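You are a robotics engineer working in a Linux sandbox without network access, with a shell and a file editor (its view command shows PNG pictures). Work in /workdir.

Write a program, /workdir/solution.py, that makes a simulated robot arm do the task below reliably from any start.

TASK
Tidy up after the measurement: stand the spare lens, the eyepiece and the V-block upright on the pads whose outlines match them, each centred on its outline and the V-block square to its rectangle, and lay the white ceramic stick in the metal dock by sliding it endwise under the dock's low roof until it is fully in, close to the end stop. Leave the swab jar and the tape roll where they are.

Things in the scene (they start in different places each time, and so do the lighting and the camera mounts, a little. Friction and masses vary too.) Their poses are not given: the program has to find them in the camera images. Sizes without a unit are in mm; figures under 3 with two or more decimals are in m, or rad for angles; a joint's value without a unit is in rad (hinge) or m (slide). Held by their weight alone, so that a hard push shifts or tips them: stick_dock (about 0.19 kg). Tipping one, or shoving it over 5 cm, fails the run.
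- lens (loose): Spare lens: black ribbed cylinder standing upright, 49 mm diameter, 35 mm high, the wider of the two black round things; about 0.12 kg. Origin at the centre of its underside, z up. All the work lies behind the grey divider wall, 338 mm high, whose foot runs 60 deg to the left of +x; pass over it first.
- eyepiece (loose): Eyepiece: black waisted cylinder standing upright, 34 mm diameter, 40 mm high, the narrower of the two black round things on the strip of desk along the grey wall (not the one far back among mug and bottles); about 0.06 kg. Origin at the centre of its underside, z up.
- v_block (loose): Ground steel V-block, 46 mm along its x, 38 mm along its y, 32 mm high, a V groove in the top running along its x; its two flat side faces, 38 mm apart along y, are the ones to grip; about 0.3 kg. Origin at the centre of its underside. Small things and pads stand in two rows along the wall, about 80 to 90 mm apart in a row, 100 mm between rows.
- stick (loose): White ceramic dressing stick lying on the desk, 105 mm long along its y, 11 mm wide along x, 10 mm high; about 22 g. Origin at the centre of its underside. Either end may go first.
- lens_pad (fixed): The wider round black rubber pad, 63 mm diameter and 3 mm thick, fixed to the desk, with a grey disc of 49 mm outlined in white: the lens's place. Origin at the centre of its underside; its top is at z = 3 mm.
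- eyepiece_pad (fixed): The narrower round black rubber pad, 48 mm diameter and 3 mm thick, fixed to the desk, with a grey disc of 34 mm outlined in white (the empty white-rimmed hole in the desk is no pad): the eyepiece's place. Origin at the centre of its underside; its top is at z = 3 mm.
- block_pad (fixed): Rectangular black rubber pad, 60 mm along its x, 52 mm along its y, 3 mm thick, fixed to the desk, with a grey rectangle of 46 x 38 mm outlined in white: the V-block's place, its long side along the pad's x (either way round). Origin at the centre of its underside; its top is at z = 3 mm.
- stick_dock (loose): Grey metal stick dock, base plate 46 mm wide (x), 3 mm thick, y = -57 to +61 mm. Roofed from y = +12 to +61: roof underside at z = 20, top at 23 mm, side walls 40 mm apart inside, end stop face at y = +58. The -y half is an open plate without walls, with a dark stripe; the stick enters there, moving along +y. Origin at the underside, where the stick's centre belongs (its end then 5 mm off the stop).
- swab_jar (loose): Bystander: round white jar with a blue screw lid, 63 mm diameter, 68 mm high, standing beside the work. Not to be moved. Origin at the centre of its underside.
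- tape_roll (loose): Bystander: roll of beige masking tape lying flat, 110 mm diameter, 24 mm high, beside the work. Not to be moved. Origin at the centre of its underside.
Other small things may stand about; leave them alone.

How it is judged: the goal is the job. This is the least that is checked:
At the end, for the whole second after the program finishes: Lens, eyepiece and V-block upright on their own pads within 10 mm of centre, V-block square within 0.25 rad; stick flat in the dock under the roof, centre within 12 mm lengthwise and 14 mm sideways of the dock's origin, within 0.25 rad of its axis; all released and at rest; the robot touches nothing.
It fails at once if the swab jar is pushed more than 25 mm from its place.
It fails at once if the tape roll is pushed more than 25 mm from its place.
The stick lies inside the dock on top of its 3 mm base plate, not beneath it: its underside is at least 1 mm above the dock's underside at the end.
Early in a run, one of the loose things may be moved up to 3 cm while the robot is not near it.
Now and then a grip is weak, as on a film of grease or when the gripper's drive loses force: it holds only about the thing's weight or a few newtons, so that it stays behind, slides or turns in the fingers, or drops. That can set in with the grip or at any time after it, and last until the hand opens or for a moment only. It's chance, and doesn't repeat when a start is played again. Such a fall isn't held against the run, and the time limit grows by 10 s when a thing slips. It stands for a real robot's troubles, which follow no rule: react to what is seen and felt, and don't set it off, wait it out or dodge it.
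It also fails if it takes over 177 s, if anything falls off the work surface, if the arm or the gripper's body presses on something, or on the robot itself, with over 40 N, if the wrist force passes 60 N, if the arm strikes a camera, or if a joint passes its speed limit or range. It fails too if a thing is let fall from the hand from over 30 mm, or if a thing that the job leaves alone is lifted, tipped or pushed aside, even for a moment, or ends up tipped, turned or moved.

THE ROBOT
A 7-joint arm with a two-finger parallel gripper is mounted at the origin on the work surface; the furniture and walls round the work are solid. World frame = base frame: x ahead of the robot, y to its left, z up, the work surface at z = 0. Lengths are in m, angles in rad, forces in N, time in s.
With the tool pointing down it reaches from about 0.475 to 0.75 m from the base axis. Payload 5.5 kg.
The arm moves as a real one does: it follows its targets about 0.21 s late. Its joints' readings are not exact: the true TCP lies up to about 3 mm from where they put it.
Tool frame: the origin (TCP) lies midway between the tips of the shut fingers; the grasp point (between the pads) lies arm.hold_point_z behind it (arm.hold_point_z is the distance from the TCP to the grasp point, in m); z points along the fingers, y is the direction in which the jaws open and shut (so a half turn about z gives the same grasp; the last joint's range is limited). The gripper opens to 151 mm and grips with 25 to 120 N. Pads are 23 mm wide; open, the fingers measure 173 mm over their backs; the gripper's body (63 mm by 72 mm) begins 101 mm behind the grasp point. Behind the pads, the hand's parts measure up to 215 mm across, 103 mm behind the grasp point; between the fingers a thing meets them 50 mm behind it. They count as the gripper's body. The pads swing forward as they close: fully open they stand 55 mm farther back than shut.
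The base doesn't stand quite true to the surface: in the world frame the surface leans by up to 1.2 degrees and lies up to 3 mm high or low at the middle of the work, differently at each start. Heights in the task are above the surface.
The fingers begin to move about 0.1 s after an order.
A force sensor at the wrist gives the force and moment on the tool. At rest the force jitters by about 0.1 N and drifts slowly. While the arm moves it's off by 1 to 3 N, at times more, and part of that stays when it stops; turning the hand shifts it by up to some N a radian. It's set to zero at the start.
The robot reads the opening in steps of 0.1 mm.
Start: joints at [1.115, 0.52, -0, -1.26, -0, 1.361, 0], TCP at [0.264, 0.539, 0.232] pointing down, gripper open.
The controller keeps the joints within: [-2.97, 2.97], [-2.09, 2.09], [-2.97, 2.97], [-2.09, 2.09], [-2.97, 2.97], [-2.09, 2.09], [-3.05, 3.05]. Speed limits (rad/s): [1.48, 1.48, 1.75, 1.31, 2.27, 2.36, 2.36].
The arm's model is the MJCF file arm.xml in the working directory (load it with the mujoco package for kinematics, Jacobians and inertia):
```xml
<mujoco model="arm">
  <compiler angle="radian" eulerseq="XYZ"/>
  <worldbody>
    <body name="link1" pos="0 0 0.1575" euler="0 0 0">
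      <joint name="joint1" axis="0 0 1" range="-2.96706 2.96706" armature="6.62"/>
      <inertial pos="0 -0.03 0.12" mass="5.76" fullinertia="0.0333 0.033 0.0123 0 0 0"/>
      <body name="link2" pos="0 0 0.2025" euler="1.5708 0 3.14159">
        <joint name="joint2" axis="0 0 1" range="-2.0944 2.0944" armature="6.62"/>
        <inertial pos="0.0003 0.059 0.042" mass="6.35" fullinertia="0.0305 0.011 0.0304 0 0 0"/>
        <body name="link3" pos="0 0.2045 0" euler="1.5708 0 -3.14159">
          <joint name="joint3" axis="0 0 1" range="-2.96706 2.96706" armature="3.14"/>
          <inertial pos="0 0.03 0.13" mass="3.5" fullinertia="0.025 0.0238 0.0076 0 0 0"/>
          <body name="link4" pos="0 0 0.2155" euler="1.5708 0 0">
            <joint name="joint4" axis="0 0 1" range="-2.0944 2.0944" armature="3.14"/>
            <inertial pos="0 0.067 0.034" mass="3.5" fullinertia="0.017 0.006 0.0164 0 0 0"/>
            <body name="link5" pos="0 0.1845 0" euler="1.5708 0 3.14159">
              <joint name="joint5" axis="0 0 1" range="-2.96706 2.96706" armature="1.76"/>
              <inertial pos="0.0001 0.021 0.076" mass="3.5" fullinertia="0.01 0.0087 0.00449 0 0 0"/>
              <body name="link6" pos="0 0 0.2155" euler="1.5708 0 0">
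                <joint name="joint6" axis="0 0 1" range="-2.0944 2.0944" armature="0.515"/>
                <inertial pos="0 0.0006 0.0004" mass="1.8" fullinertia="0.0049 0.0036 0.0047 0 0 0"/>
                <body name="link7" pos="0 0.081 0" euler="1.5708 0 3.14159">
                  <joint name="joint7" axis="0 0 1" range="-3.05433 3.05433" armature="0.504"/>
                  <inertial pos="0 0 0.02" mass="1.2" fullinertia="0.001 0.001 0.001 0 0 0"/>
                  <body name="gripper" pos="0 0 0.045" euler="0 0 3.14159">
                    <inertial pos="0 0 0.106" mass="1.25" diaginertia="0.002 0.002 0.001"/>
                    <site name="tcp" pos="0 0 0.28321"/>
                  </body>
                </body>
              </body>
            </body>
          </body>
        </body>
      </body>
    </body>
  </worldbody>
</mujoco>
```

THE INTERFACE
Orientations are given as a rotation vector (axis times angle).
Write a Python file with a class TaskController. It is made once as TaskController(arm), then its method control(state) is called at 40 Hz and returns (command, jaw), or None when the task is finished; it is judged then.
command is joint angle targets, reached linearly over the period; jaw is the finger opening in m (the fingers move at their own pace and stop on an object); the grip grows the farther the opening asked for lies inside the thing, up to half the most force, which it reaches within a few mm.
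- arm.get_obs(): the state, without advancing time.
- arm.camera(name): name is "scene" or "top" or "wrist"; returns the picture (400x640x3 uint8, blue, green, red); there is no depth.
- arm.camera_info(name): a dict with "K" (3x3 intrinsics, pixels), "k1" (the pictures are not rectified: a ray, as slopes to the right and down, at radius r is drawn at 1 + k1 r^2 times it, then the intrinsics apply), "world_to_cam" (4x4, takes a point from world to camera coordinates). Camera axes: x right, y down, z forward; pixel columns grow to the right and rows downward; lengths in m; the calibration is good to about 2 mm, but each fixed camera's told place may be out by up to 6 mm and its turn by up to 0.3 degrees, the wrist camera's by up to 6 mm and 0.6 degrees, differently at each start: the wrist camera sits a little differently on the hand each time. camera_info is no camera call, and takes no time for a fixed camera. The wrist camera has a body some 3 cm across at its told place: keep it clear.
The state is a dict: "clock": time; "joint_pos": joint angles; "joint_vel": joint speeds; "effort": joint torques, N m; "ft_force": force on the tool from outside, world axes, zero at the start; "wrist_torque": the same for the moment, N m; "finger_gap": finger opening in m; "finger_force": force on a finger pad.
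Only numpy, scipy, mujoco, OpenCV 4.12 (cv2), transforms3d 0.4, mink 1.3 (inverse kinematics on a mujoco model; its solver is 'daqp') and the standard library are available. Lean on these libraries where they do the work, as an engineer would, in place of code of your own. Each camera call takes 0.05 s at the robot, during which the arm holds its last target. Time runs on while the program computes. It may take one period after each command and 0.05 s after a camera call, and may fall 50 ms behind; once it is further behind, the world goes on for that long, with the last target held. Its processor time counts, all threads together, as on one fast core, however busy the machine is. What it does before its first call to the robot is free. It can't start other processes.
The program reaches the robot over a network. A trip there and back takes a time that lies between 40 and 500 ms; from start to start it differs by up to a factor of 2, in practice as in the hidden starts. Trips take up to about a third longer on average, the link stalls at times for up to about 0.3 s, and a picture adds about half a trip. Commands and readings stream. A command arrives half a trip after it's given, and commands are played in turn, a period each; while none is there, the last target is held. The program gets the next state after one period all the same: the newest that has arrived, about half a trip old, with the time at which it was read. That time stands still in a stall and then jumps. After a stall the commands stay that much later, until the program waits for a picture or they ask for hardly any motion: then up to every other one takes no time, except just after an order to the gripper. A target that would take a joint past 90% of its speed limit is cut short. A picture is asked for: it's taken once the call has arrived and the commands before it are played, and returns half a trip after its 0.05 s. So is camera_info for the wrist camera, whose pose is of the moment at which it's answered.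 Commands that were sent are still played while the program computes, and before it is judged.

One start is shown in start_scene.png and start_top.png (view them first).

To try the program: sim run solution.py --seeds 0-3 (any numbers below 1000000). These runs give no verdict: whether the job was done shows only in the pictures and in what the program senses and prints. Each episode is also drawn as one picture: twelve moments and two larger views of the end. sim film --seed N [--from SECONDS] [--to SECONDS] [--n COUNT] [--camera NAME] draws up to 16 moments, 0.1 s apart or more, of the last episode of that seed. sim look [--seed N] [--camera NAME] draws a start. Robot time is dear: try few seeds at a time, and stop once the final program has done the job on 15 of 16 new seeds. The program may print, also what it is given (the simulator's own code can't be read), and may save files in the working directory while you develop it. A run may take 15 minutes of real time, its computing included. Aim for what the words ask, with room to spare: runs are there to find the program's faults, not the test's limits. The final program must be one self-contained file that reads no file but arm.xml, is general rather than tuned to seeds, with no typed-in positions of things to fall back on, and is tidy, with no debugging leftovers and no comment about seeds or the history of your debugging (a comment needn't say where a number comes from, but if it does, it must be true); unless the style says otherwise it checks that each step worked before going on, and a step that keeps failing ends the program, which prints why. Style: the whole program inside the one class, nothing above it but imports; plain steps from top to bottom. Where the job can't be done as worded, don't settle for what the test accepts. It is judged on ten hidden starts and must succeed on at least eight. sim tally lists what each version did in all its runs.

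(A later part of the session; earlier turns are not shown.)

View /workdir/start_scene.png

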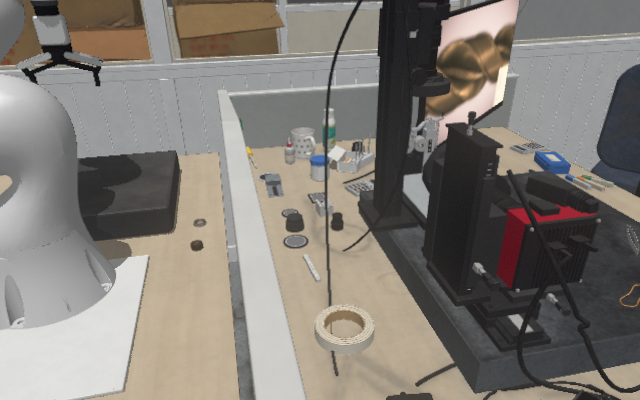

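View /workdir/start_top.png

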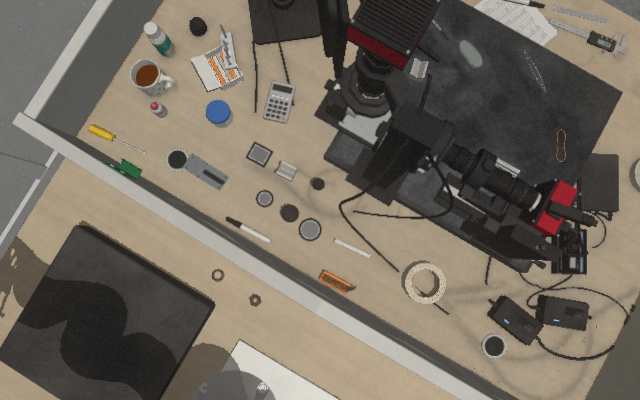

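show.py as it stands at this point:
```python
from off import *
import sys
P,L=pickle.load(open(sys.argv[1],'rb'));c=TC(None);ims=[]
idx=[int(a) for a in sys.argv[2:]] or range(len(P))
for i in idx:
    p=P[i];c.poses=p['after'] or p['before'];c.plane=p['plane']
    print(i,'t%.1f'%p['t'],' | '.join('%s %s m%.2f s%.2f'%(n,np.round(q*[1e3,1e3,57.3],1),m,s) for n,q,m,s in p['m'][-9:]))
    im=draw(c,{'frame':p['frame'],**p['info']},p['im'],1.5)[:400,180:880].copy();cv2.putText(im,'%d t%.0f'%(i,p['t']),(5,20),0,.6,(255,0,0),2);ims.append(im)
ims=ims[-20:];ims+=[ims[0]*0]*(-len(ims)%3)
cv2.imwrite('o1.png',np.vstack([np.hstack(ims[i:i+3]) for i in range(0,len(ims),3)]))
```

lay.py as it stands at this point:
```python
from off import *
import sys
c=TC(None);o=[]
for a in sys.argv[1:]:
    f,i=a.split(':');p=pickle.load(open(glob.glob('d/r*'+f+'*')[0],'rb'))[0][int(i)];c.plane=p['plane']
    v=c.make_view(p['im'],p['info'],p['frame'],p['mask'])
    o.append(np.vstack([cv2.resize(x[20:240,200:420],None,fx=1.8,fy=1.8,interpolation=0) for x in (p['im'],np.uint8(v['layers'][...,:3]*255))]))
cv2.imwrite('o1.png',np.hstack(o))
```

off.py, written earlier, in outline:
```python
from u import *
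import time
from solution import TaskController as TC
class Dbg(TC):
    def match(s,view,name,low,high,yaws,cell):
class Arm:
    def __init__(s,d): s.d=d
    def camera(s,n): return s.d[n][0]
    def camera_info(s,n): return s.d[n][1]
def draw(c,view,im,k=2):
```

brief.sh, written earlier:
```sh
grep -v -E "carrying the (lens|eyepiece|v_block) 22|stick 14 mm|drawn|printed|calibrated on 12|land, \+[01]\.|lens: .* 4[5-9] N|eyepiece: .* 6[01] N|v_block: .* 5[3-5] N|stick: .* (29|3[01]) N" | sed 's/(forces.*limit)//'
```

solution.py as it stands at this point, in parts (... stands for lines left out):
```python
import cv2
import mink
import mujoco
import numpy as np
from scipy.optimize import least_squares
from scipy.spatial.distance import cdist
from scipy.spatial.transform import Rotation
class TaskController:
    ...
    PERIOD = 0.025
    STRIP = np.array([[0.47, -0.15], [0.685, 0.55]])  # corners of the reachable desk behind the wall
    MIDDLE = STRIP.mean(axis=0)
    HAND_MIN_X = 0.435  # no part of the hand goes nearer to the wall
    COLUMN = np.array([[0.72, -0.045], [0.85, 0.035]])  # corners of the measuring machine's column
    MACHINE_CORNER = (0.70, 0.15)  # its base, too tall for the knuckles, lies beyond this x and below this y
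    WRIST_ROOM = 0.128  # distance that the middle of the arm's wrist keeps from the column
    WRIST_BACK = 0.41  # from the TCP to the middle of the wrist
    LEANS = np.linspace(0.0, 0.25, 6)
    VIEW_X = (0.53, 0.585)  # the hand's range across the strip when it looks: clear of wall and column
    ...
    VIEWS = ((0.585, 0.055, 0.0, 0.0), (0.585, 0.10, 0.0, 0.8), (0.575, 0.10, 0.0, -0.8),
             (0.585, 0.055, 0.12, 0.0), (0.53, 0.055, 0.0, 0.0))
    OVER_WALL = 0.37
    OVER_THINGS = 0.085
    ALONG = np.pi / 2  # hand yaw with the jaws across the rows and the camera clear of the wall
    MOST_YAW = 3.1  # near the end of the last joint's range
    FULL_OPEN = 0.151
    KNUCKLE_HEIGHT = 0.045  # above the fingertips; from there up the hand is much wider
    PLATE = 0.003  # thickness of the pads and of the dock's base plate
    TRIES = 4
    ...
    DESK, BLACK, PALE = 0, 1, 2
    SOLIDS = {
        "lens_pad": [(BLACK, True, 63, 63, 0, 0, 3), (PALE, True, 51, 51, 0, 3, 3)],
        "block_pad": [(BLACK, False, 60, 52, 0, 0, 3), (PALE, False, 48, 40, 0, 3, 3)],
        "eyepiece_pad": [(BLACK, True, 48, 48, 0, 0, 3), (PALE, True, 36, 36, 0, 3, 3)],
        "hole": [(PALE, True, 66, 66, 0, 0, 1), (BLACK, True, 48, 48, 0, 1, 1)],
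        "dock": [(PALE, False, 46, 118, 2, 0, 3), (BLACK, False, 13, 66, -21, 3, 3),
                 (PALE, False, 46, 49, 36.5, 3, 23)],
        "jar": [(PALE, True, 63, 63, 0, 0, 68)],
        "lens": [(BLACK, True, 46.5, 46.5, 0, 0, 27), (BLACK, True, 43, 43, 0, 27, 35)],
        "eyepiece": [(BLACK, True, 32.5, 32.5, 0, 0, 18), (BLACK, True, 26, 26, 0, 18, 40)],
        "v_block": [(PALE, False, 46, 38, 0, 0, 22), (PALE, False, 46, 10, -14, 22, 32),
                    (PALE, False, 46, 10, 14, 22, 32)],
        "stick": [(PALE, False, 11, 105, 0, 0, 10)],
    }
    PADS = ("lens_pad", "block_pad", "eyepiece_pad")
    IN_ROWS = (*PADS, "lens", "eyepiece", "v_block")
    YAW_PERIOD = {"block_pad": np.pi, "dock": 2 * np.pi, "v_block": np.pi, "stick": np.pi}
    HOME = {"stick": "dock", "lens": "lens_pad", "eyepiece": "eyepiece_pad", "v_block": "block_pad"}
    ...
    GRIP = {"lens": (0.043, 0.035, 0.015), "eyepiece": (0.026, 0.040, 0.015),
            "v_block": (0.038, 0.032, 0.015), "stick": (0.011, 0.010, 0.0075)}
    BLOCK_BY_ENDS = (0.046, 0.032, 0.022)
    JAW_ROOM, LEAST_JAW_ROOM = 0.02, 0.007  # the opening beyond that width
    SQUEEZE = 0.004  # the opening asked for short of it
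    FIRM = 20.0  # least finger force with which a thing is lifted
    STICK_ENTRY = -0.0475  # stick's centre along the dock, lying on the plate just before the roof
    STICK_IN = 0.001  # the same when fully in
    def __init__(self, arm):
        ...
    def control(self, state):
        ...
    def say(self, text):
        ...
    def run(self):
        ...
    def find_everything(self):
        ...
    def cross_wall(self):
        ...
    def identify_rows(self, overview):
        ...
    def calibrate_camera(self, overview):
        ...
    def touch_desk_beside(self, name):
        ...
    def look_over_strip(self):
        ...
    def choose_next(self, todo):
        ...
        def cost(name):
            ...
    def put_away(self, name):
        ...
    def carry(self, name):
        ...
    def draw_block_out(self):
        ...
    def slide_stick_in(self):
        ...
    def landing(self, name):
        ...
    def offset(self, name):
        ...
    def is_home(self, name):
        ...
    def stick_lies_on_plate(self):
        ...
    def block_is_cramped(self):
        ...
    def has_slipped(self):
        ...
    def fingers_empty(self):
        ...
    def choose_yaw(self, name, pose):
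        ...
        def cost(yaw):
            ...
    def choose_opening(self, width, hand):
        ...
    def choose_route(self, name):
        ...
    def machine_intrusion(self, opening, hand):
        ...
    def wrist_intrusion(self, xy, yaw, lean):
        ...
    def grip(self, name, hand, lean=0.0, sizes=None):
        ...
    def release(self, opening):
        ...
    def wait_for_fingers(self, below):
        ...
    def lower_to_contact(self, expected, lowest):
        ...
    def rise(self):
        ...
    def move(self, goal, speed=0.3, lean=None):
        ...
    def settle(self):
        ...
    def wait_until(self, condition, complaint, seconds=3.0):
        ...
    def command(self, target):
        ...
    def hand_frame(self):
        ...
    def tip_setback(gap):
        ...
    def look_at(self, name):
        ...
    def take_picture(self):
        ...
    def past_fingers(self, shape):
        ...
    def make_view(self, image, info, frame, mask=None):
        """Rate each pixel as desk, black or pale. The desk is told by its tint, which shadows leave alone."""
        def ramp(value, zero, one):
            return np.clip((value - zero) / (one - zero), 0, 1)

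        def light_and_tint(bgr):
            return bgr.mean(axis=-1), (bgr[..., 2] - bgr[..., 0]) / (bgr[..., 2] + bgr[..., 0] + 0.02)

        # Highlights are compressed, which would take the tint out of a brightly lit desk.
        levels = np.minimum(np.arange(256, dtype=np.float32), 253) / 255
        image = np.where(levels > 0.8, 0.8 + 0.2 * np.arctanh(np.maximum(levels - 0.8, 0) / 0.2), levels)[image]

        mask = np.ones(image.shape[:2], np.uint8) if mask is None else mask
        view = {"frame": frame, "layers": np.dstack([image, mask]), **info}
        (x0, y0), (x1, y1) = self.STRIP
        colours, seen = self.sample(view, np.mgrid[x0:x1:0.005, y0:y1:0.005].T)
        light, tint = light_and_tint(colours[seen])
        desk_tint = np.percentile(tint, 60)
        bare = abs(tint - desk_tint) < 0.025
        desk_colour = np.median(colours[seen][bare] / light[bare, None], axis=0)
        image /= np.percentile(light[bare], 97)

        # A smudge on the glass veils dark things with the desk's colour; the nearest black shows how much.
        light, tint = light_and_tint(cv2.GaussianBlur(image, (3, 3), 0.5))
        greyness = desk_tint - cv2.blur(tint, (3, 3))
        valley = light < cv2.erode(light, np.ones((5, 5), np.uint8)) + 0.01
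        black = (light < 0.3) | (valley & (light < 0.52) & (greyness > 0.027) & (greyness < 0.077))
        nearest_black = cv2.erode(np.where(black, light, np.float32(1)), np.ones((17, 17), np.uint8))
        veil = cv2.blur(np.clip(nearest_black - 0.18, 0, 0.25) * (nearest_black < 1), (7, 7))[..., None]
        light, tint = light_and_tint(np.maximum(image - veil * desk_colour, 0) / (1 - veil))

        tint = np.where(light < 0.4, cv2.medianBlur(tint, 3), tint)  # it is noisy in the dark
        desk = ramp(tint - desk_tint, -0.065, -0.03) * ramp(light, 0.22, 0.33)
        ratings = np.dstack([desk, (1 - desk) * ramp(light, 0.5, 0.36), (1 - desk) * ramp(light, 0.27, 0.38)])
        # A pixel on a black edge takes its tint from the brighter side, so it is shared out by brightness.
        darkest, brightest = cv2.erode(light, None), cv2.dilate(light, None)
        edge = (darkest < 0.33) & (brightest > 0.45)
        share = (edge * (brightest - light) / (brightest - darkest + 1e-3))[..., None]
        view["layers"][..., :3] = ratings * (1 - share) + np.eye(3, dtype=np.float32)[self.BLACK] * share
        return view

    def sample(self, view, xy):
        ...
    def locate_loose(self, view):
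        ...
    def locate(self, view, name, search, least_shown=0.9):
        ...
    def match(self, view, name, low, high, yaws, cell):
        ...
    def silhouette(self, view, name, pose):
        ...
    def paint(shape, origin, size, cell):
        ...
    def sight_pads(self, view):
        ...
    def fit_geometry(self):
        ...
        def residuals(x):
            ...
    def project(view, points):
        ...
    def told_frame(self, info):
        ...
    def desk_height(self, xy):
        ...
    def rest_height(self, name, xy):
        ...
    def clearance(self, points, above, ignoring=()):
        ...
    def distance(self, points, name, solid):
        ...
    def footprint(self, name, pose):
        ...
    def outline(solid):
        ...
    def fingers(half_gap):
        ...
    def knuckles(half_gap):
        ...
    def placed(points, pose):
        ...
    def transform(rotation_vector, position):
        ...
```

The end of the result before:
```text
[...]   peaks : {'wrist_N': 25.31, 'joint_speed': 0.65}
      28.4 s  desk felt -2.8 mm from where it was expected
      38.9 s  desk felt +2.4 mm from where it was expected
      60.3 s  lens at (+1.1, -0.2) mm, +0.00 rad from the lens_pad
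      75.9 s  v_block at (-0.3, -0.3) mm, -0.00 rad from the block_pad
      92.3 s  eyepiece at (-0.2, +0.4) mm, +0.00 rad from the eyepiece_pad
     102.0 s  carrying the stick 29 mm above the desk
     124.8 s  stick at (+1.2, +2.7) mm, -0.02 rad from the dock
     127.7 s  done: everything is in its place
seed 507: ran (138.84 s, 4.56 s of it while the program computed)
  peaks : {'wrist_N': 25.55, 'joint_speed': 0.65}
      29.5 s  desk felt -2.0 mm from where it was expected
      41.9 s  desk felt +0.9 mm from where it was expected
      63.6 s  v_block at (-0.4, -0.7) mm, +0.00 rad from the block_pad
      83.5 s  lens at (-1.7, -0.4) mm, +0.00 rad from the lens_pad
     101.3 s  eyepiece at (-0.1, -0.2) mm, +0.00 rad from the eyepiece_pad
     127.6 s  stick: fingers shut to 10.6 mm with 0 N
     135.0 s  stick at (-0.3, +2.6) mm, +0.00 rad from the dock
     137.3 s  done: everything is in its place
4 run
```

```bash
cd /workdir && sim run solution.py --seeds 508-511 | tee log508 | sh brief.sh
```

```text
seed 508: ran (139.52 s, 4.67 s of it while the program computed)
  peaks : {'wrist_N': 24.6, 'joint_speed': 0.68}
      28.3 s  desk felt +0.4 mm from where it was expected
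      41.0 s  desk felt +0.7 mm from where it was expected
      61.8 s  eyepiece at (-0.4, +1.4) mm, +0.00 rad from the eyepiece_pad
      81.6 s  lens at (+0.9, -1.5) mm, +0.00 rad from the lens_pad
     100.2 s  v_block at (-1.1, -0.6) mm, +0.00 rad from the block_pad
     110.1 s  carrying the stick 29 mm above the desk
     134.7 s  stick at (-0.9, +0.2) mm, +0.01 rad from the dock
     137.9 s  done: everything is in its place
seed 509: ran (136.15 s, 5.89 s of it while the program computed)
  peaks : {'wrist_N': 17.22, 'joint_speed': 0.65}
      23.6 s  desk felt +4.5 mm from where it was expected
      27.9 s  stick is not seen clearly where it was expected
      29.9 s  stick is not seen clearly where it was expected
      32.7 s  stick is not seen clearly where it was expected
      41.8 s  desk felt +1.5 mm from where it was expected
      61.4 s  v_block is not seen clearly where it was expected
      63.5 s  v_block is not seen clearly where it was expected
      66.2 s  v_block at (-1.3, -0.1) mm, -0.00 rad from the block_pad
      72.3 s  stick is not seen clearly where it was expected
      74.4 s  stick is not seen clearly where it was expected
      77.2 s  stick is not seen clearly where it was expected
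      83.0 s  carrying the stick 29 mm above the desk
      96.2 s  stick is not seen clearly where it was expected
      98.3 s  stick at (+2.3, -1.4) mm, -0.03 rad from the dock
     116.8 s  lens at (+1.2, +2.1) mm, +0.00 rad from the lens_pad
     132.3 s  eyepiece at (-1.9, +1.5) mm, +0.00 rad from the eyepiece_pad
     134.6 s  done: everything is in its place
seed 510: ran (144.02 s, 5.01 s of it while the program computed)
  peaks : {'wrist_N': 22.53, 'joint_speed': 0.65}
      30.0 s  desk felt -1.1 mm from where it was expected
      43.6 s  desk felt -0.5 mm from where it was expected
      62.4 s  v_block felt to land, -0.2 mm from the expected height
      65.6 s  v_block at (-0.1, -0.7) mm, +0.00 rad from the block_pad
      67.8 s  eyepiece is not seen clearly where it was expected
      86.4 s  eyepiece at (+0.9, -0.1) mm, +0.00 rad from the eyepiece_pad
     121.8 s  stick at (+0.2, -1.5) mm, +0.02 rad from the dock
     139.8 s  lens at (+0.7, -0.3) mm, +0.00 rad from the lens_pad
     142.3 s  done: everything is in its place
seed 511: ran (146.9 s, 4.88 s of it while the program computed)
  peaks : {'wrist_N': 20.16, 'joint_speed': 0.67}
      28.9 s  desk felt +1.5 mm from where it was expected
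      42.1 s  desk felt +0.4 mm from where it was expected
      48.3 s  eyepiece is not seen clearly where it was expected
      67.3 s  eyepiece at (-0.3, -0.7) mm, +0.00 rad from the eyepiece_pad
      85.5 s  lens at (-0.4, +0.2) mm, +0.00 rad from the lens_pad
      95.9 s  stick: fingers shut to 10.5 mm with 2 N
     121.4 s  stick at (-1.5, +3.3) mm, -0.00 rad from the dock
     140.3 s  v_block is not seen clearly where it was expected
     142.7 s  v_block at (+0.1, -0.5) mm, +0.02 rad from the block_pad
     145.3 s  done: everything is in its place
4 run
```

```bash
cd /workdir && grep -A32 "seed 509: ran" log508; grep drawn log508; cat solution.py devtail.py > dev.py; sim run dev.py --seeds 509 | tail -32
```

```text
seed 509: ran (136.15 s, 5.89 s of it while the program computed)
  peaks (forces smoothed over 0.04 s; joint_speed as a share of its limit): {'wrist_N': 17.22, 'joint_speed': 0.65}
  printed:
      14.5 s  camera calibrated on 12 sightings, misfit 0.1 mm
      23.6 s  desk felt +4.5 mm from where it was expected
      27.9 s  stick is not seen clearly where it was expected
      29.9 s  stick is not seen clearly where it was expected
      32.7 s  stick is not seen clearly where it was expected
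      41.8 s  desk felt +1.5 mm from where it was expected
      50.9 s  v_block: fingers shut to 35.6 mm with 54 N
      50.9 s  carrying the v_block 22 mm above the desk
      58.6 s  v_block felt to land, +0.6 mm from the expected height
      61.4 s  v_block is not seen clearly where it was expected
      63.5 s  v_block is not seen clearly where it was expected
      66.2 s  v_block at (-1.3, -0.1) mm, -0.00 rad from the block_pad
      72.3 s  stick is not seen clearly where it was expected
      74.4 s  stick is not seen clearly where it was expected
      77.2 s  stick is not seen clearly where it was expected
      83.0 s  stick: fingers shut to 8.0 mm with 31 N
      83.0 s  carrying the stick 29 mm above the desk
      93.2 s  stick felt to land, +0.5 mm from the expected height
      96.2 s  stick is not seen clearly where it was expected
      98.3 s  stick at (+2.3, -1.4) mm, -0.03 rad from the dock
     103.5 s  lens: fingers shut to 40.4 mm with 48 N
     103.5 s  carrying the lens 22 mm above the desk
     114.1 s  lens felt to land, +0.7 mm from the expected height
     116.8 s  lens at (+1.2, +2.1) mm, +0.00 rad from the lens_pad
     121.9 s  eyepiece: fingers shut to 24.6 mm with 60 N
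     121.9 s  carrying the eyepiece 22 mm above the desk
     129.5 s  eyepiece felt to land, +0.9 mm from the expected height
     132.3 s  eyepiece at (-1.9, +1.5) mm, +0.00 rad from the eyepiece_pad
     134.6 s  done: everything is in its place
seed 510: ran (144.02 s, 5.01 s of it while the program computed)
seed 508 drawn, picture: /workdir/pics/film_69_508.png
seed 509 drawn, picture: /workdir/pics/film_69_509.png
seed 510 drawn, picture: /workdir/pics/film_69_510.png
seed 511 drawn, picture: /workdir/pics/film_69_511.png
      14.5 s  camera calibrated on 12 sightings, misfit 0.1 mm
      23.6 s  desk felt +4.6 mm from where it was expected
      27.8 s  stick is not seen clearly where it was expected
      29.9 s  stick is not seen clearly where it was expected
      32.7 s  stick is not seen clearly where it was expected
      41.8 s  desk felt +1.4 mm from where it was expected
      50.9 s  v_block: fingers shut to 35.6 mm with 54 N
      50.9 s  carrying the v_block 22 mm above the desk
      58.6 s  v_block felt to land, +0.6 mm from the expected height
      61.4 s  v_block is not seen clearly where it was expected
      63.5 s  v_block is not seen clearly where it was expected
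      66.3 s  v_block at (-1.3, -0.3) mm, -0.00 rad from the block_pad
      72.4 s  stick is not seen clearly where it was expected
      74.4 s  stick is not seen clearly where it was expected
      77.3 s  stick is not seen clearly where it was expected
      83.1 s  stick: fingers shut to 8.0 mm with 31 N
      83.1 s  carrying the stick 29 mm above the desk
      93.3 s  stick felt to land, +0.5 mm from the expected height
      96.2 s  stick is not seen clearly where it was expected
      98.4 s  stick at (+2.3, -1.4) mm, -0.03 rad from the dock
     103.6 s  lens: fingers shut to 40.4 mm with 48 N
     103.6 s  carrying the lens 22 mm above the desk
     114.2 s  lens felt to land, +0.6 mm from the expected height
     116.9 s  lens at (+1.1, +2.0) mm, +0.00 rad from the lens_pad
     122.1 s  eyepiece: fingers shut to 24.6 mm with 60 N
     122.1 s  carrying the eyepiece 22 mm above the desk
     129.7 s  eyepiece felt to land, +0.9 mm from the expected height
     132.5 s  eyepiece at (-1.8, +1.4) mm, +0.00 rad from the eyepiece_pad
     134.8 s  done: everything is in its place
    d/r232445_4562.pkl
seed 509 drawn, picture: /workdir/pics/film_70_509.png
1 run
```

```bash
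cd /workdir && python show.py d/r232445_4562.pkl 6 7 8 9 12 13 14 15 20 21 22 23; cp o1.png o2.png; python lay.py 4562:6 4562:12 4562:20 4562:21
```

View /workdir/o2.png

View /workdir/o1.png

```text
6 t27.8 stick [539.3 -47.5  -8.5] m0.59 s1.00
7 t29.9 stick [590.9 -99.1 -43. ] m0.00 s0.00
8 t32.7 stick [539.2 -47.5  -9. ] m0.48 s1.00
9 t34.8 stick [538.8 -46.7  -8.6] m0.61 s1.00 | lens_pad [530.5  74.7   0. ] m0.90 s0.47
12 t61.4 block_pad [523.7 153.   86.7] m0.91 s1.00 | eyepiece [661.9 194.3   0. ] m0.95 s1.00 | v_block [523.9 154.4  84.6] m-0.37 s1.00
13 t63.5 block_pad [524.4 153.7  86.7] m0.80 s1.00 | lens [628.8 299.3   0. ] m0.96 s0.71 | eyepiece [661.9 194.5   0. ] m0.94 s1.00 | v_block [473.6 197.8  48.4] m0.00 s0.00
14 t66.3 block_pad [523.9 153.   86.6] m0.87 s1.00 | v_block [524.1 151.7  86.5] m0.81 s1.00
15 t69.0 dock [526.9 405.8  -6.9] m0.66 s1.00
20 t96.2 dock [527.3 405.3  -6.6] m0.93 s0.72 | lens [626.5 301.6   0. ] m0.95 s1.00 | stick [527.6 404.6  -9.2] m0.73 s0.80
21 t98.4 dock [527.1 405.   -6.6] m0.90 s1.00 | stick [529.3 403.4  -8.4] m0.79 s1.00
22 t100.5 dock [528.  405.8  -6.2] m0.95 s0.37 | lens [627.6 302.1   0. ] m0.95 s1.00 | stick [523.6 380.7  -5. ] m0.81 s0.66
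23 t116.9 lens_pad [530.2  74.5   0. ] m0.78 s1.00 | block_pad [524.6 153.2  86.8] m0.85 s0.83 | lens [531.3  76.5   0. ] m0.98 s1.00 | v_block [524.8 152.3  86.3] m0.94 s0.84
```

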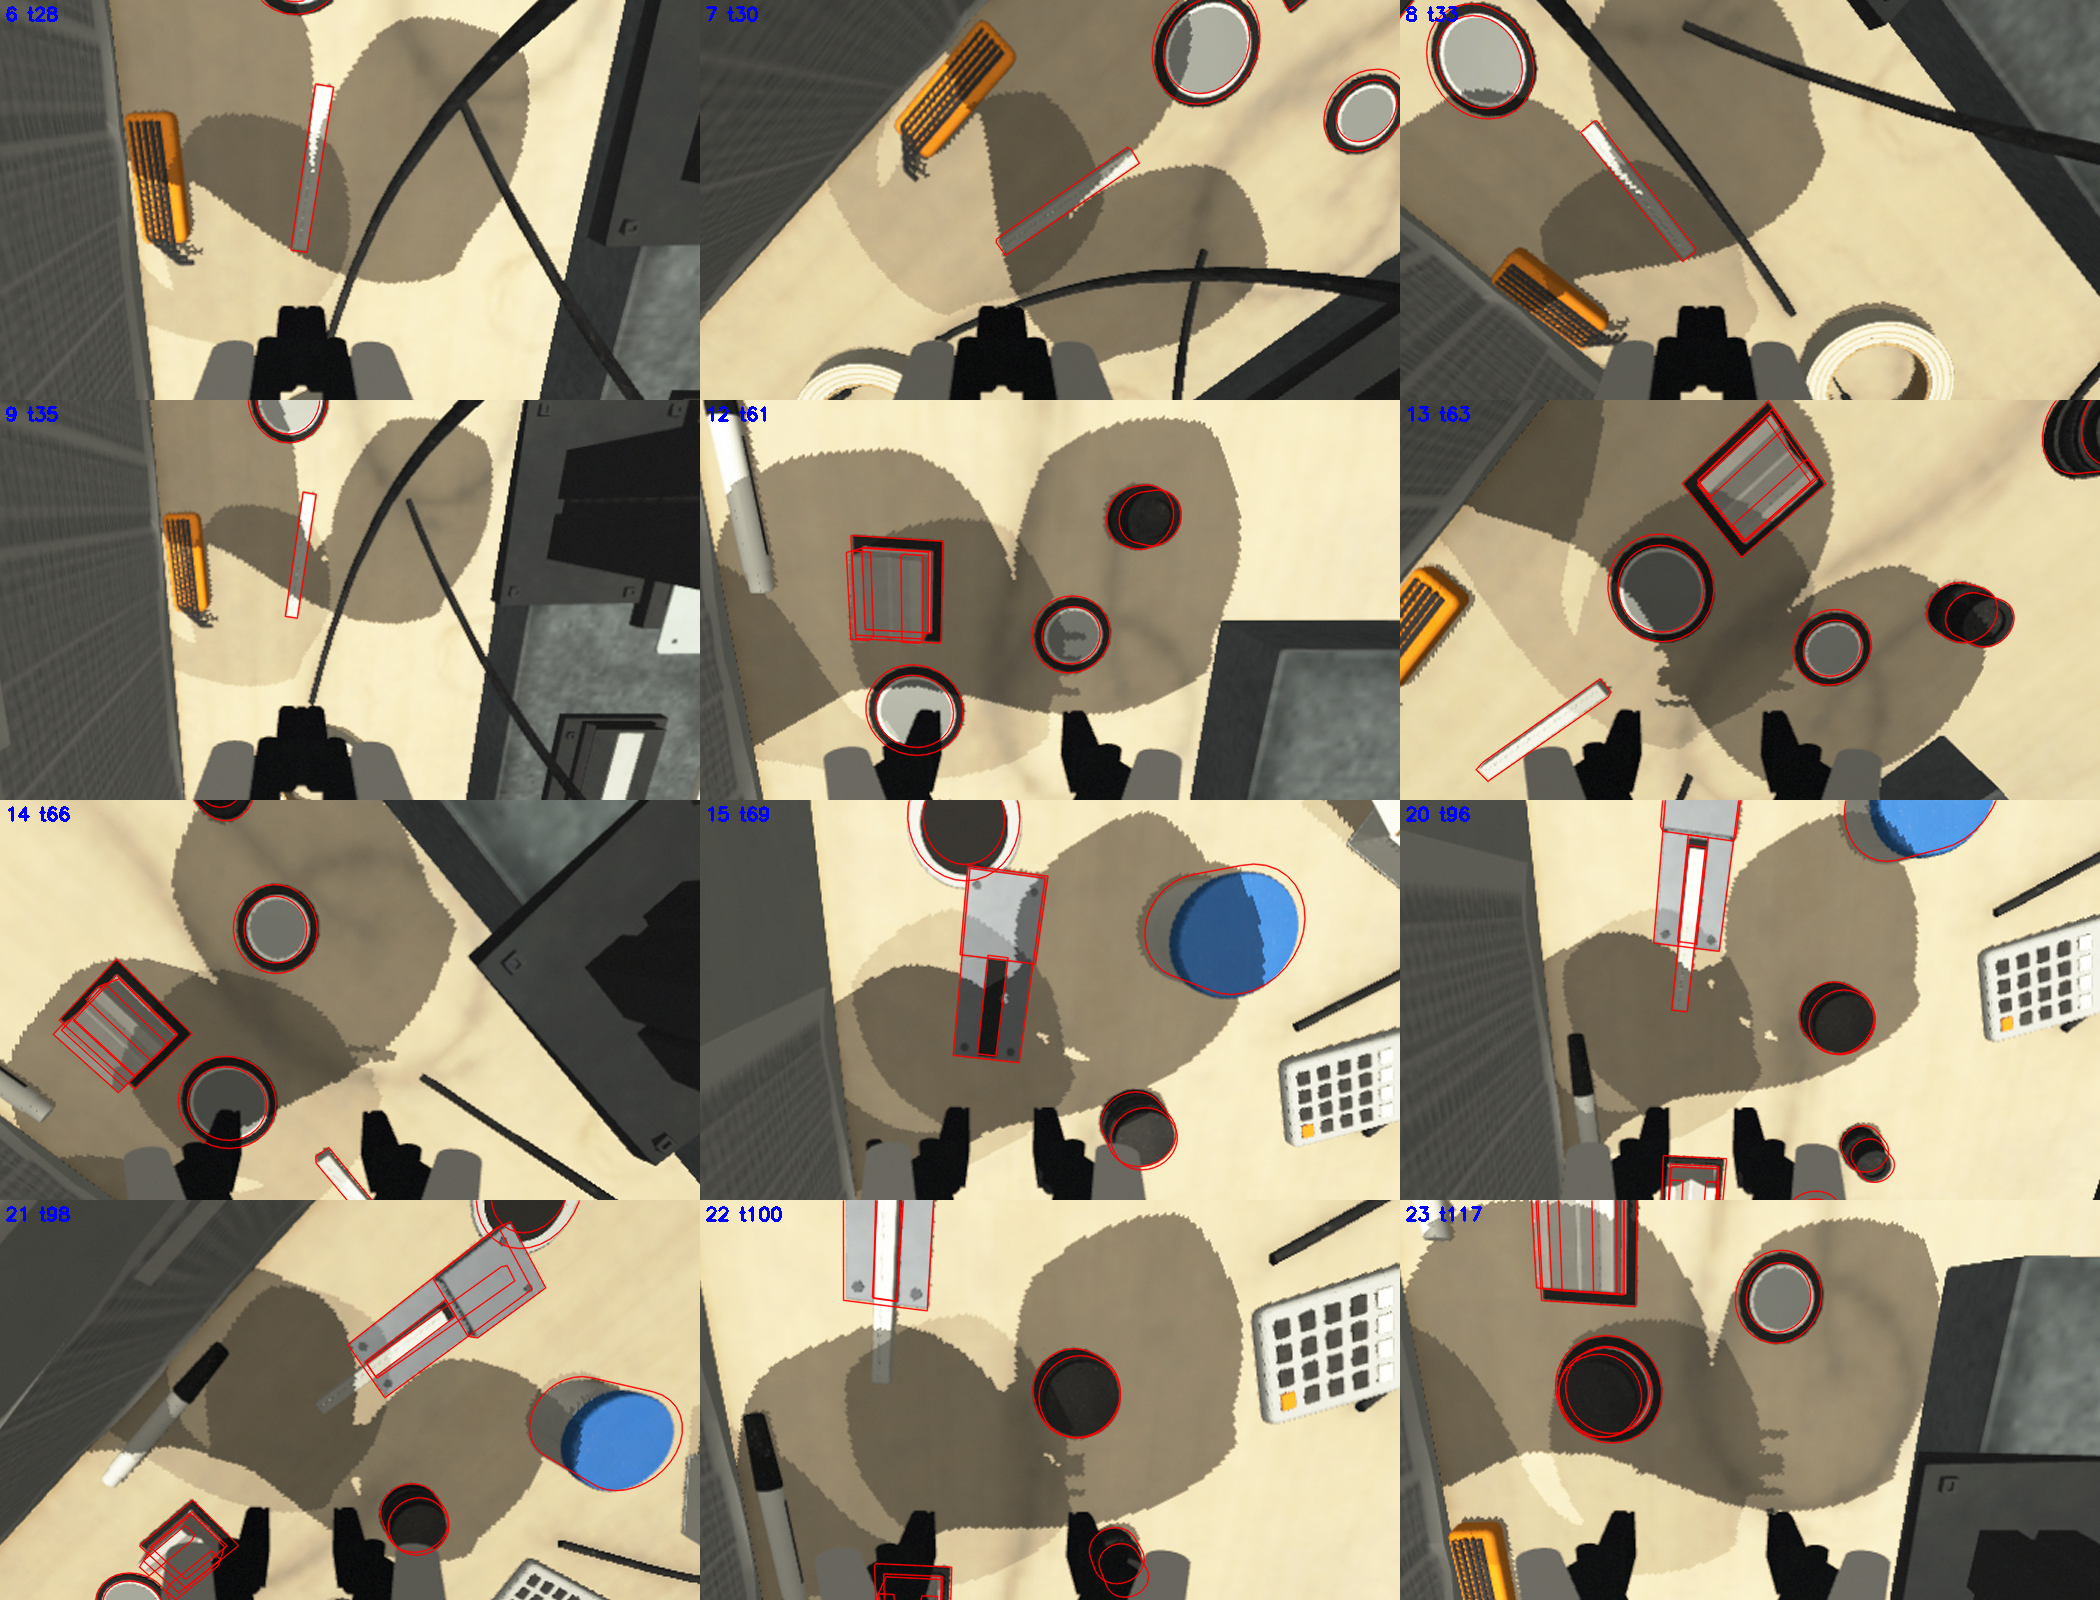

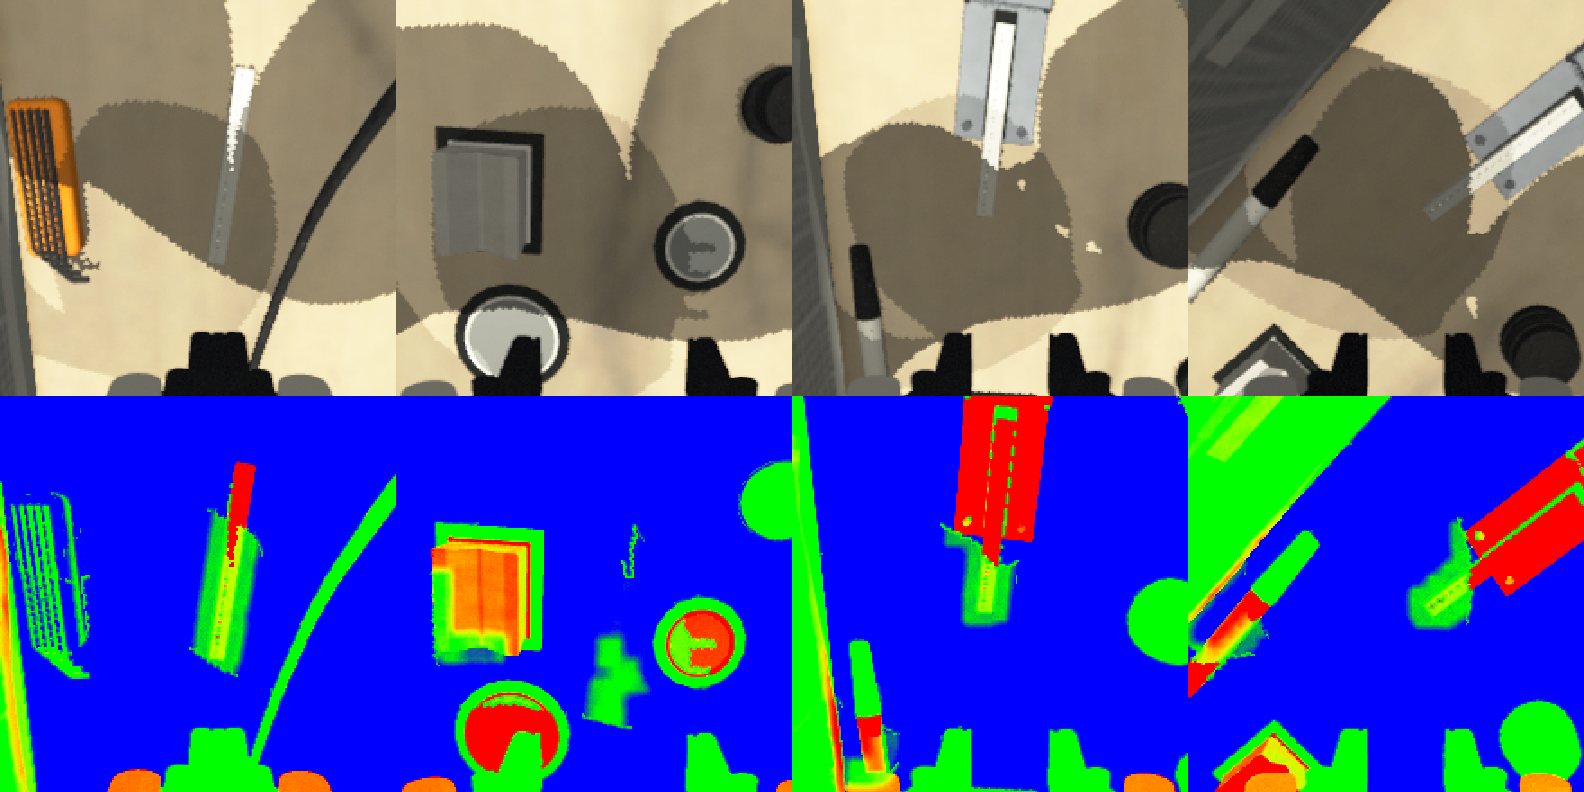

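```bash
cd /workdir && cp solution.py v19.py && python - <<'E'
s=open('solution.py').read()
a=s.index("        valley = light <");b=s.index("        nearest_black =")
print(s[a:b])
open('va.py','w').write(s[:a]+"        black = light < 0\n"+s[b:])
open('vb.py','w').write(s[:a]+'''        half_grey = np.uint8((light < 0.52) & (greyness > 0.027) & (greyness < 0.077))
        patch = cv2.morphologyEx(half_grey, cv2.MORPH_OPEN, np.ones((5, 5), np.uint8))
        line = half_grey & (cv2.morphologyEx(light, cv2.MORPH_BLACKHAT, np.ones((13, 13), np.uint8)) > 0.08)
        black = (light < 0.22) | ((light < 0.3) & (greyness > 0.015)) | ((patch | line) > 0)
'''+s[b:])
E
cat > a20.py <<'E'
from off import *
import importlib,sys
from multiprocessing import Pool
Ks=[importlib.import_module(m).TaskController for m in sys.argv[1:]]
def run(K,p,i):
    c=K(None);c.poses={k:v.copy() for k,v in p['before'].items()};c.plane=p['plane']
    v=c.make_view(p['im'],p['info'],p['frame'],p['mask'])
    m={n:c.locate(v,n,.03) for n in c.PADS} if i<5 else c.locate_loose(v);return m,c.poses
def job(f):
    P,L=pickle.load(open(f,'rb'));o=[]
    for i,p in enumerate(P):
        if i<1 or len(p['before'])<9: continue
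        R=[run(K,p,i) for K in Ks]
        for n in R[0][0]:
            ms=[r[0][n] for r in R];d=[np.round((r[1][n]-R[0][1][n])[:2]*1e3,1) for r in R[1:]]
            if np.abs(d).max()>1.5 or np.ptp(ms)>.12: o.append(f"{f[-8:-4]} {i} {n} {np.round(ms,2)} {[tuple(map(float,x)) for x in d]}")
    return o
with Pool(4) as p: print('\n'.join(sum(p.map(job,sorted(glob.glob('d/r*.pkl'))),[])))
E
python a20.py v19 va vb
```

```text
        valley = light < cv2.erode(light, np.ones((5, 5), np.uint8)) + 0.01
        black = (light < 0.3) | (valley & (light < 0.52) & (greyness > 0.027) & (greyness < 0.077))

1394 1 lens_pad [0.87 0.66 0.87] [(0.2, 0.1), (0.0, 0.0)]
1394 1 block_pad [0.9  0.44 0.9 ] [(-0.0, -0.2), (0.0, -0.0)]
1394 1 eyepiece_pad [0.87 0.   0.87] [(-11.0, -1.1), (0.0, 0.0)]
1394 2 block_pad [0.93 0.59 0.93] [(0.1, -0.1), (0.0, -0.0)]
1394 2 eyepiece_pad [0.91 0.   0.91] [(-11.3, -0.7), (0.0, 0.0)]
1394 3 lens_pad [0.92 0.62 0.92] [(0.0, -0.1), (0.0, -0.0)]
1394 3 block_pad [0.93 0.53 0.93] [(0.3, 0.0), (-0.0, 0.0)]
1394 3 eyepiece_pad [0.9 0.6 0.9] [(-0.3, -0.1), (-0.0, 0.0)]
1394 4 lens_pad [0.92 0.48 0.92] [(0.1, 0.0), (0.0, 0.0)]
1394 4 block_pad [0.92 0.66 0.92] [(-0.2, 0.7), (0.0, -0.0)]
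1394 7 lens [0.93 0.   0.93] [(-2.2, 17.4), (-0.0, 0.0)]
1394 8 lens [0.93 0.   0.93] [(-3.2, 17.8), (0.0, -0.0)]
1394 9 lens [0.93 0.   0.93] [(-3.0, 17.7), (-0.0, 0.0)]
1394 10 lens [0.94 0.   0.94] [(-2.6, 17.6), (-0.0, 0.0)]
1672 17 stick [0.76 0.75 0.76] [(0.5, -2.7), (0.0, 0.0)]
1676 7 lens [0.9  0.75 0.9 ] [(0.1, 0.1), (0.0, 0.0)]
1676 7 eyepiece [0.88 0.68 0.88] [(0.1, 0.0), (0.0, 0.0)]
1676 8 eyepiece [0.93 0.77 0.93] [(-0.0, 0.0), (0.0, 0.0)]
1676 10 lens [0.89 0.71 0.89] [(0.0, 0.0), (0.0, 0.0)]
1676 10 v_block [0.75 0.91 0.75] [(0.0, 0.1), (0.0, 0.0)]
1676 11 lens [0.92 0.55 0.92] [(0.1, -0.5), (0.0, -0.0)]
1676 13 lens [0.85 0.66 0.85] [(-0.1, -0.0), (0.0, 0.0)]
1676 18 dock [0.86 0.91 0.  ] [(-0.0, -0.0), (-0.4, -0.5)]
1676 18 lens [0.86 0.59 0.86] [(0.2, -0.1), (0.0, 0.0)]
1674 1 lens_pad [0.87 0.63 0.87] [(0.2, -0.2), (0.0, 0.0)]
1674 1 block_pad [0.9  0.45 0.9 ] [(0.1, -0.1), (0.0, -0.0)]
1674 1 eyepiece_pad [0.87 0.   0.87] [(-10.9, -1.0), (0.0, 0.0)]
1674 2 block_pad [0.92 0.59 0.92] [(0.0, -0.1), (0.0, -0.0)]
1674 2 eyepiece_pad [0.9 0.  0.9] [(-11.3, -0.5), (0.0, 0.0)]
1674 3 lens_pad [0.92 0.62 0.92] [(-0.1, -0.1), (0.0, 0.0)]
1674 3 block_pad [0.93 0.54 0.93] [(0.2, 0.1), (0.0, 0.0)]
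1674 3 eyepiece_pad [0.91 0.6  0.9 ] [(-0.3, 0.0), (-0.0, 0.0)]
1674 4 lens_pad [0.92 0.48 0.92] [(0.1, 0.0), (0.0, 0.0)]
1674 4 block_pad [0.92 0.65 0.92] [(-0.0, 0.6), (-0.0, -0.0)]
1674 7 lens [0.92 0.   0.92] [(-1.6, 17.2), (0.0, 0.0)]
1674 8 lens [0.93 0.   0.93] [(-1.6, 0.7), (0.0, -0.0)]
1674 9 lens [0.9 0.  0.9] [(0.7, -0.2), (-0.0, -0.0)]
1674 10 lens [0.9  0.   0.88] [(1.0, 2.7), (0.2, 1.5)]
1674 12 v_block [0.74 0.   0.74] [(0.0, 0.0), (0.0, 0.0)]
1674 13 eyepiece [0.9  0.   0.92] [(-0.4, -0.1), (-0.0, 0.1)]
1674 13 v_block [0.87 0.69 0.87] [(1.1, -3.4), (0.0, 0.0)]
1674 14 eyepiece [0.95 0.   0.95] [(0.1, -0.2), (-0.0, 0.0)]
1674 17 lens [0.88 0.   0.9 ] [(-0.6, -1.7), (-0.1, -0.0)]
1674 19 lens [0.94 0.   0.93] [(0.5, 0.5), (-0.3, -0.0)]
1674 19 eyepiece [0.85 0.6  0.85] [(0.0, -0.0), (-0.0, 0.0)]
1674 19 v_block [0.8  0.5  0.81] [(3.6, -1.3), (0.0, -0.1)]
2005 7 v_block [0.85 0.9  0.7 ] [(-0.1, -0.0), (-0.0, 0.2)]
2005 17 stick [0.83 0.81 0.83] [(0.4, -2.0), (0.0, 0.0)]
2046 1 lens_pad [0.89 0.46 0.89] [(0.1, -0.0), (-0.0, -0.0)]
2046 1 block_pad [0.86 0.39 0.86] [(0.1, -0.3), (-0.0, -0.0)]
2046 1 eyepiece_pad [0.87 0.37 0.87] [(0.0, -0.4), (0.0, 0.0)]
2046 2 lens_pad [0.91 0.53 0.91] [(0.1, 0.1), (0.0, 0.0)]
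2046 2 block_pad [0.88 0.42 0.88] [(0.1, -0.1), (0.0, 0.0)]
2046 2 eyepiece_pad [0.9  0.64 0.9 ] [(-0.0, -0.2), (0.0, -0.0)]
2046 3 lens_pad [0.93 0.61 0.93] [(0.1, 0.1), (0.0, 0.0)]
2046 3 block_pad [0.91 0.49 0.91] [(0.2, -0.1), (0.0, 0.0)]
2046 3 eyepiece_pad [0.89 0.65 0.89] [(0.1, -0.0), (0.0, -0.0)]
2046 4 lens_pad [0.92 0.6  0.92] [(0.2, 0.2), (0.0, 0.0)]
2046 4 block_pad [0.92 0.6  0.92] [(0.2, -0.0), (0.0, 0.0)]
2046 4 eyepiece_pad [0.89 0.67 0.89] [(0.0, 0.1), (0.0, 0.0)]
2046 7 lens [0.93 0.   0.93] [(0.6, -3.0), (0.0, 0.0)]
2046 7 eyepiece [0.64 0.   0.87] [(0.5, 0.6), (-0.1, 0.2)]
2046 8 lens [0.89 0.   0.92] [(-1.5, 0.2), (0.0, 0.0)]
2046 9 lens [0.9  0.   0.89] [(1.0, 0.2), (0.0, -0.0)]
2046 10 eyepiece [0.8  0.   0.91] [(-1.7, -0.0), (-0.0, 0.0)]
2046 11 lens [0.9  0.   0.89] [(0.6, 1.6), (-0.0, -0.0)]
2046 11 eyepiece [0.94 0.   0.94] [(-0.2, 0.1), (0.0, 0.0)]
2046 18 lens [0.91 0.   0.91] [(-0.3, -2.2), (-0.0, -0.0)]
2046 18 eyepiece [0.85 0.   0.66] [(0.9, 0.2), (-0.0, 0.4)]
2046 18 v_block [0.68 0.36 0.67] [(0.2, 5.1), (-0.0, 0.0)]
2253 7 v_block [0.8  0.94 0.72] [(-0.1, -0.0), (0.2, -0.0)]
2253 8 v_block [0.84 0.97 0.83] [(0.0, 0.2), (-0.0, 0.1)]
2253 9 v_block [0.82 0.96 0.82] [(0.1, -0.0), (0.0, 0.0)]
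2255 1 lens_pad [0.89 0.46 0.89] [(0.1, -0.0), (0.0, -0.0)]
2255 1 block_pad [0.86 0.39 0.86] [(0.1, -0.3), (0.0, 0.0)]
2255 1 eyepiece_pad [0.86 0.39 0.86] [(0.1, -0.4), (0.0, 0.0)]
2255 2 lens_pad [0.92 0.53 0.92] [(0.1, 0.1), (0.0, 0.0)]
2255 2 block_pad [0.88 0.43 0.88] [(0.1, -0.1), (0.0, 0.0)]
2255 2 eyepiece_pad [0.9  0.63 0.9 ] [(-0.0, -0.2), (0.0, -0.0)]
2255 3 lens_pad [0.93 0.61 0.93] [(0.1, 0.1), (0.0, 0.0)]
2255 3 block_pad [0.92 0.49 0.92] [(0.2, -0.1), (0.0, 0.0)]
2255 3 eyepiece_pad [0.89 0.66 0.89] [(0.1, -0.1), (0.0, -0.0)]
2255 4 lens_pad [0.92 0.61 0.92] [(0.2, 0.2), (0.0, 0.0)]
2255 4 block_pad [0.92 0.61 0.92] [(0.1, -0.0), (0.0, 0.0)]
2255 4 eyepiece_pad [0.89 0.67 0.89] [(0.0, 0.1), (-0.0, 0.0)]
2255 7 lens [0.92 0.   0.92] [(0.6, -3.1), (0.0, -0.0)]
2255 7 eyepiece [0.61 0.   0.84] [(0.5, 0.6), (-0.1, 0.1)]
2255 8 lens [0.86 0.   0.9 ] [(-1.7, 0.3), (0.0, 0.0)]
2255 9 lens [0.89 0.   0.88] [(1.1, 0.2), (0.0, -0.0)]
2255 10 eyepiece [0.83 0.   0.87] [(-1.9, -0.1), (0.0, -0.0)]
2255 11 lens [0.91 0.   0.91] [(0.7, 1.4), (-0.0, 0.1)]
2255 11 eyepiece [0.91 0.   0.91] [(-47.0, 6.5), (-0.0, -0.0)]
2255 12 lens [0.9 0.  0.9] [(0.1, 0.3), (0.1, 0.0)]
2255 12 eyepiece [0.91 0.   0.92] [(-0.0, -0.0), (0.0, 0.1)]
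2255 17 lens [0.89 0.   0.88] [(-1.3, -2.1), (-0.0, -0.0)]
2255 17 v_block [0.91 0.68 0.91] [(1.1, -2.5), (-0.0, 0.0)]
2255 18 lens [0.88 0.   0.86] [(0.3, -0.2), (0.0, -0.0)]
2255 18 v_block [0.86 0.69 0.86] [(1.0, -3.5), (0.0, 0.0)]
2255 19 lens [0.88 0.   0.86] [(0.5, 0.0), (0.0, -0.0)]
2255 19 v_block [0.84 0.62 0.84] [(1.3, -3.5), (0.0, 0.0)]
2441 7 v_block [0.75 0.94 0.72] [(-0.1, -0.0), (0.1, 0.0)]
2441 8 v_block [0.84 0.97 0.84] [(-0.0, 0.2), (0.0, 0.0)]
2976 7 v_block [0.81 0.91 0.77] [(0.0, -0.2), (-0.0, -0.0)]
2976 8 lens [0.57 0.   0.55] [(-2.0, 0.9), (-0.1, 0.0)]
2976 9 lens [0.55 0.   0.55] [(-2.0, 0.9), (-0.1, -0.0)]
2976 10 lens [0.45 0.   0.47] [(-1.4, 0.7), (-0.2, 0.0)]
2976 10 v_block [0.84 0.95 0.78] [(0.2, -0.1), (0.0, -0.1)]
2976 11 lens [0.44 0.   0.48] [(-1.0, 0.6), (-0.2, 0.1)]
2976 11 v_block [0.82 0.94 0.81] [(0.1, -0.2), (0.0, 0.0)]
3354 1 block_pad [0.76 0.4  0.77] [(-0.0, -0.0), (0.0, -0.0)]
3354 1 eyepiece_pad [0.86 0.35 0.86] [(-0.0, 0.1), (0.0, 0.0)]
3354 2 lens_pad [0.62 0.4  0.66] [(0.3, 0.1), (-0.0, -0.0)]
3354 2 block_pad [0.54 0.   0.57] [(-0.8, -12.3), (0.1, -0.0)]
3354 2 eyepiece_pad [0.9  0.38 0.9 ] [(0.1, 0.1), (0.0, 0.0)]
3354 3 lens_pad [0.54 0.4  0.57] [(-0.1, 0.2), (-0.0, 0.0)]
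3354 3 block_pad [0.91 0.54 0.91] [(0.1, 0.0), (0.0, 0.0)]
3354 3 eyepiece_pad [0.49 0.   0.57] [(3.8, -12.4), (0.1, 0.0)]
3354 4 lens_pad [0.91 0.53 0.91] [(0.2, 0.1), (0.0, 0.0)]
3354 4 block_pad [0.69 0.   0.72] [(4.5, -7.6), (-0.0, 0.0)]
3354 11 eyepiece [0.85 0.   0.85] [(0.4, 1.4), (0.0, -0.0)]
3354 13 eyepiece [0.75 0.   0.82] [(-1.5, -1.7), (-0.7, -1.3)]
3354 14 eyepiece [0.79 0.   0.82] [(-0.4, 1.6), (-0.1, -0.2)]
3354 15 eyepiece [0.94 0.   0.94] [(1.4, 0.4), (-0.0, -0.0)]
4000 1 lens_pad [0.9  0.63 0.88] [(0.2, -0.0), (0.1, 0.1)]
4000 1 block_pad [0.86 0.45 0.86] [(-0.1, -0.7), (0.0, 0.0)]
4000 1 eyepiece_pad [0.84 0.   0.84] [(7.5, -14.4), (0.0, 0.0)]
4000 2 lens_pad [0.93 0.62 0.93] [(-0.1, 0.0), (-0.0, 0.0)]
4000 2 block_pad [0.92 0.46 0.91] [(-0.0, -0.0), (-0.0, -0.0)]
4000 2 eyepiece_pad [0.89 0.61 0.89] [(-0.4, -0.6), (0.0, 0.0)]
4000 3 block_pad [0.89 0.76 0.92] [(0.1, -0.1), (0.0, 0.0)]
4000 3 eyepiece_pad [0.73 0.   0.79] [(-1.6, 6.6), (0.1, 0.1)]
4000 4 lens_pad [0.92 0.62 0.92] [(0.2, 0.4), (0.0, 0.0)]
4000 4 eyepiece_pad [0.91 0.63 0.91] [(-0.2, -0.0), (0.0, 0.0)]
4000 7 eyepiece [0.82 0.   0.84] [(0.4, -0.3), (-0.0, 0.0)]
4000 9 lens [0.65 0.   0.63] [(-0.2, -2.6), (0.0, 0.0)]
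4000 10 lens [0.88 0.   0.88] [(-0.7, -0.3), (-0.0, 0.0)]
4000 11 lens [0.9 0.  0.9] [(-0.1, 0.8), (-0.0, -0.0)]
4000 12 lens [0.86 0.47 0.86] [(0.1, 0.1), (-0.0, -0.0)]
4000 12 eyepiece [0.49 0.   0.49] [(-2.7, 0.9), (0.0, 0.0)]
4213 1 lens_pad [0.89 0.64 0.88] [(0.2, 0.0), (0.1, -0.0)]
4213 1 block_pad [0.86 0.44 0.86] [(-0.1, -0.7), (-0.0, 0.0)]
4213 1 eyepiece_pad [0.85 0.   0.85] [(7.5, -14.4), (0.0, 0.0)]
4213 2 lens_pad [0.93 0.62 0.93] [(-0.1, -0.2), (0.0, -0.0)]
4213 2 block_pad [0.92 0.45 0.91] [(0.0, -0.2), (-0.0, 0.0)]
4213 2 eyepiece_pad [0.89 0.63 0.89] [(-0.3, -0.5), (0.0, 0.0)]
4213 3 block_pad [0.9  0.76 0.92] [(0.1, -0.1), (0.0, 0.0)]
4213 3 eyepiece_pad [0.75 0.   0.79] [(-1.7, 6.6), (0.0, 0.0)]
4213 4 lens_pad [0.91 0.62 0.91] [(0.3, 0.5), (0.0, -0.0)]
4213 4 eyepiece_pad [0.91 0.62 0.91] [(-0.2, -0.2), (0.0, 0.0)]
4213 7 eyepiece [0.82 0.   0.83] [(0.4, -0.3), (0.0, 0.0)]
4213 8 lens [0.87 0.   0.87] [(-2.6, 0.1), (0.0, 0.0)]
4213 9 eyepiece [0.82 0.43 0.75] [(0.0, 0.0), (0.0, 0.0)]
4213 11 eyepiece [0.84 0.   0.87] [(-0.9, -0.7), (-0.0, 0.0)]
4213 12 lens [0.43 0.   0.46] [(2.4, -3.0), (-0.0, 0.0)]
4213 12 eyepiece [0.87 0.4  0.89] [(0.2, -0.0), (-0.0, 0.0)]
4213 13 eyepiece [0.9  0.   0.91] [(-0.2, 0.0), (-0.0, 0.0)]
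4213 14 lens [0.92 0.42 0.92] [(-0.1, -0.2), (-0.0, -0.0)]
4213 15 lens [0.9  0.36 0.9 ] [(0.5, -0.7), (-0.0, -0.0)]
4213 18 eyepiece [0.89 0.   0.91] [(1.6, 0.7), (-0.0, 0.2)]
4213 18 stick [0.84 0.88 0.82] [(0.0, 2.5), (0.2, 0.0)]
4213 20 lens [0.84 0.   0.81] [(0.7, -0.3), (-0.1, 0.0)]
4213 20 eyepiece [0.91 0.   0.91] [(0.3, -0.6), (0.0, -0.0)]
4213 20 v_block [0.77 0.68 0.77] [(2.1, -0.1), (0.0, 0.0)]
4562 6 stick [0.59 0.8  0.75] [(0.2, 0.4), (-0.1, -0.2)]
4562 7 stick [0.   0.73 0.62] [(0.1, 0.5), (0.0, 0.2)]
4562 8 stick [0.48 0.72 0.64] [(0.4, 0.2), (0.3, -0.1)]
4562 9 stick [0.61 0.81 0.67] [(-0.3, -0.2), (-0.1, -0.1)]
4562 10 v_block [0.45 0.92 0.92] [(0.0, 0.3), (0.0, 0.3)]
4562 11 v_block [0.62 0.92 0.92] [(0.1, -1.8), (0.1, -1.8)]
4562 12 v_block [0.   0.53 0.52] [(0.8, -1.7), (0.8, -1.7)]
4562 16 stick [0.57 0.8  0.74] [(0.2, 0.2), (0.2, 0.2)]
4562 17 stick [0.47 0.73 0.6 ] [(-0.6, 0.1), (-0.7, -0.0)]
4562 18 stick [0.43 0.69 0.5 ] [(0.1, -0.0), (0.2, -0.1)]
4562 19 stick [0.59 0.8  0.65] [(0.1, 0.2), (0.1, 0.2)]
4562 20 stick [0.   0.81 0.78] [(0.0, -0.5), (0.0, -0.6)]
4562 21 stick [0.79 0.83 0.73] [(-6.9, -45.4), (-6.8, -45.4)]
4562 25 v_block [0.47 0.67 0.67] [(0.0, -0.0), (0.0, -0.0)]
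```

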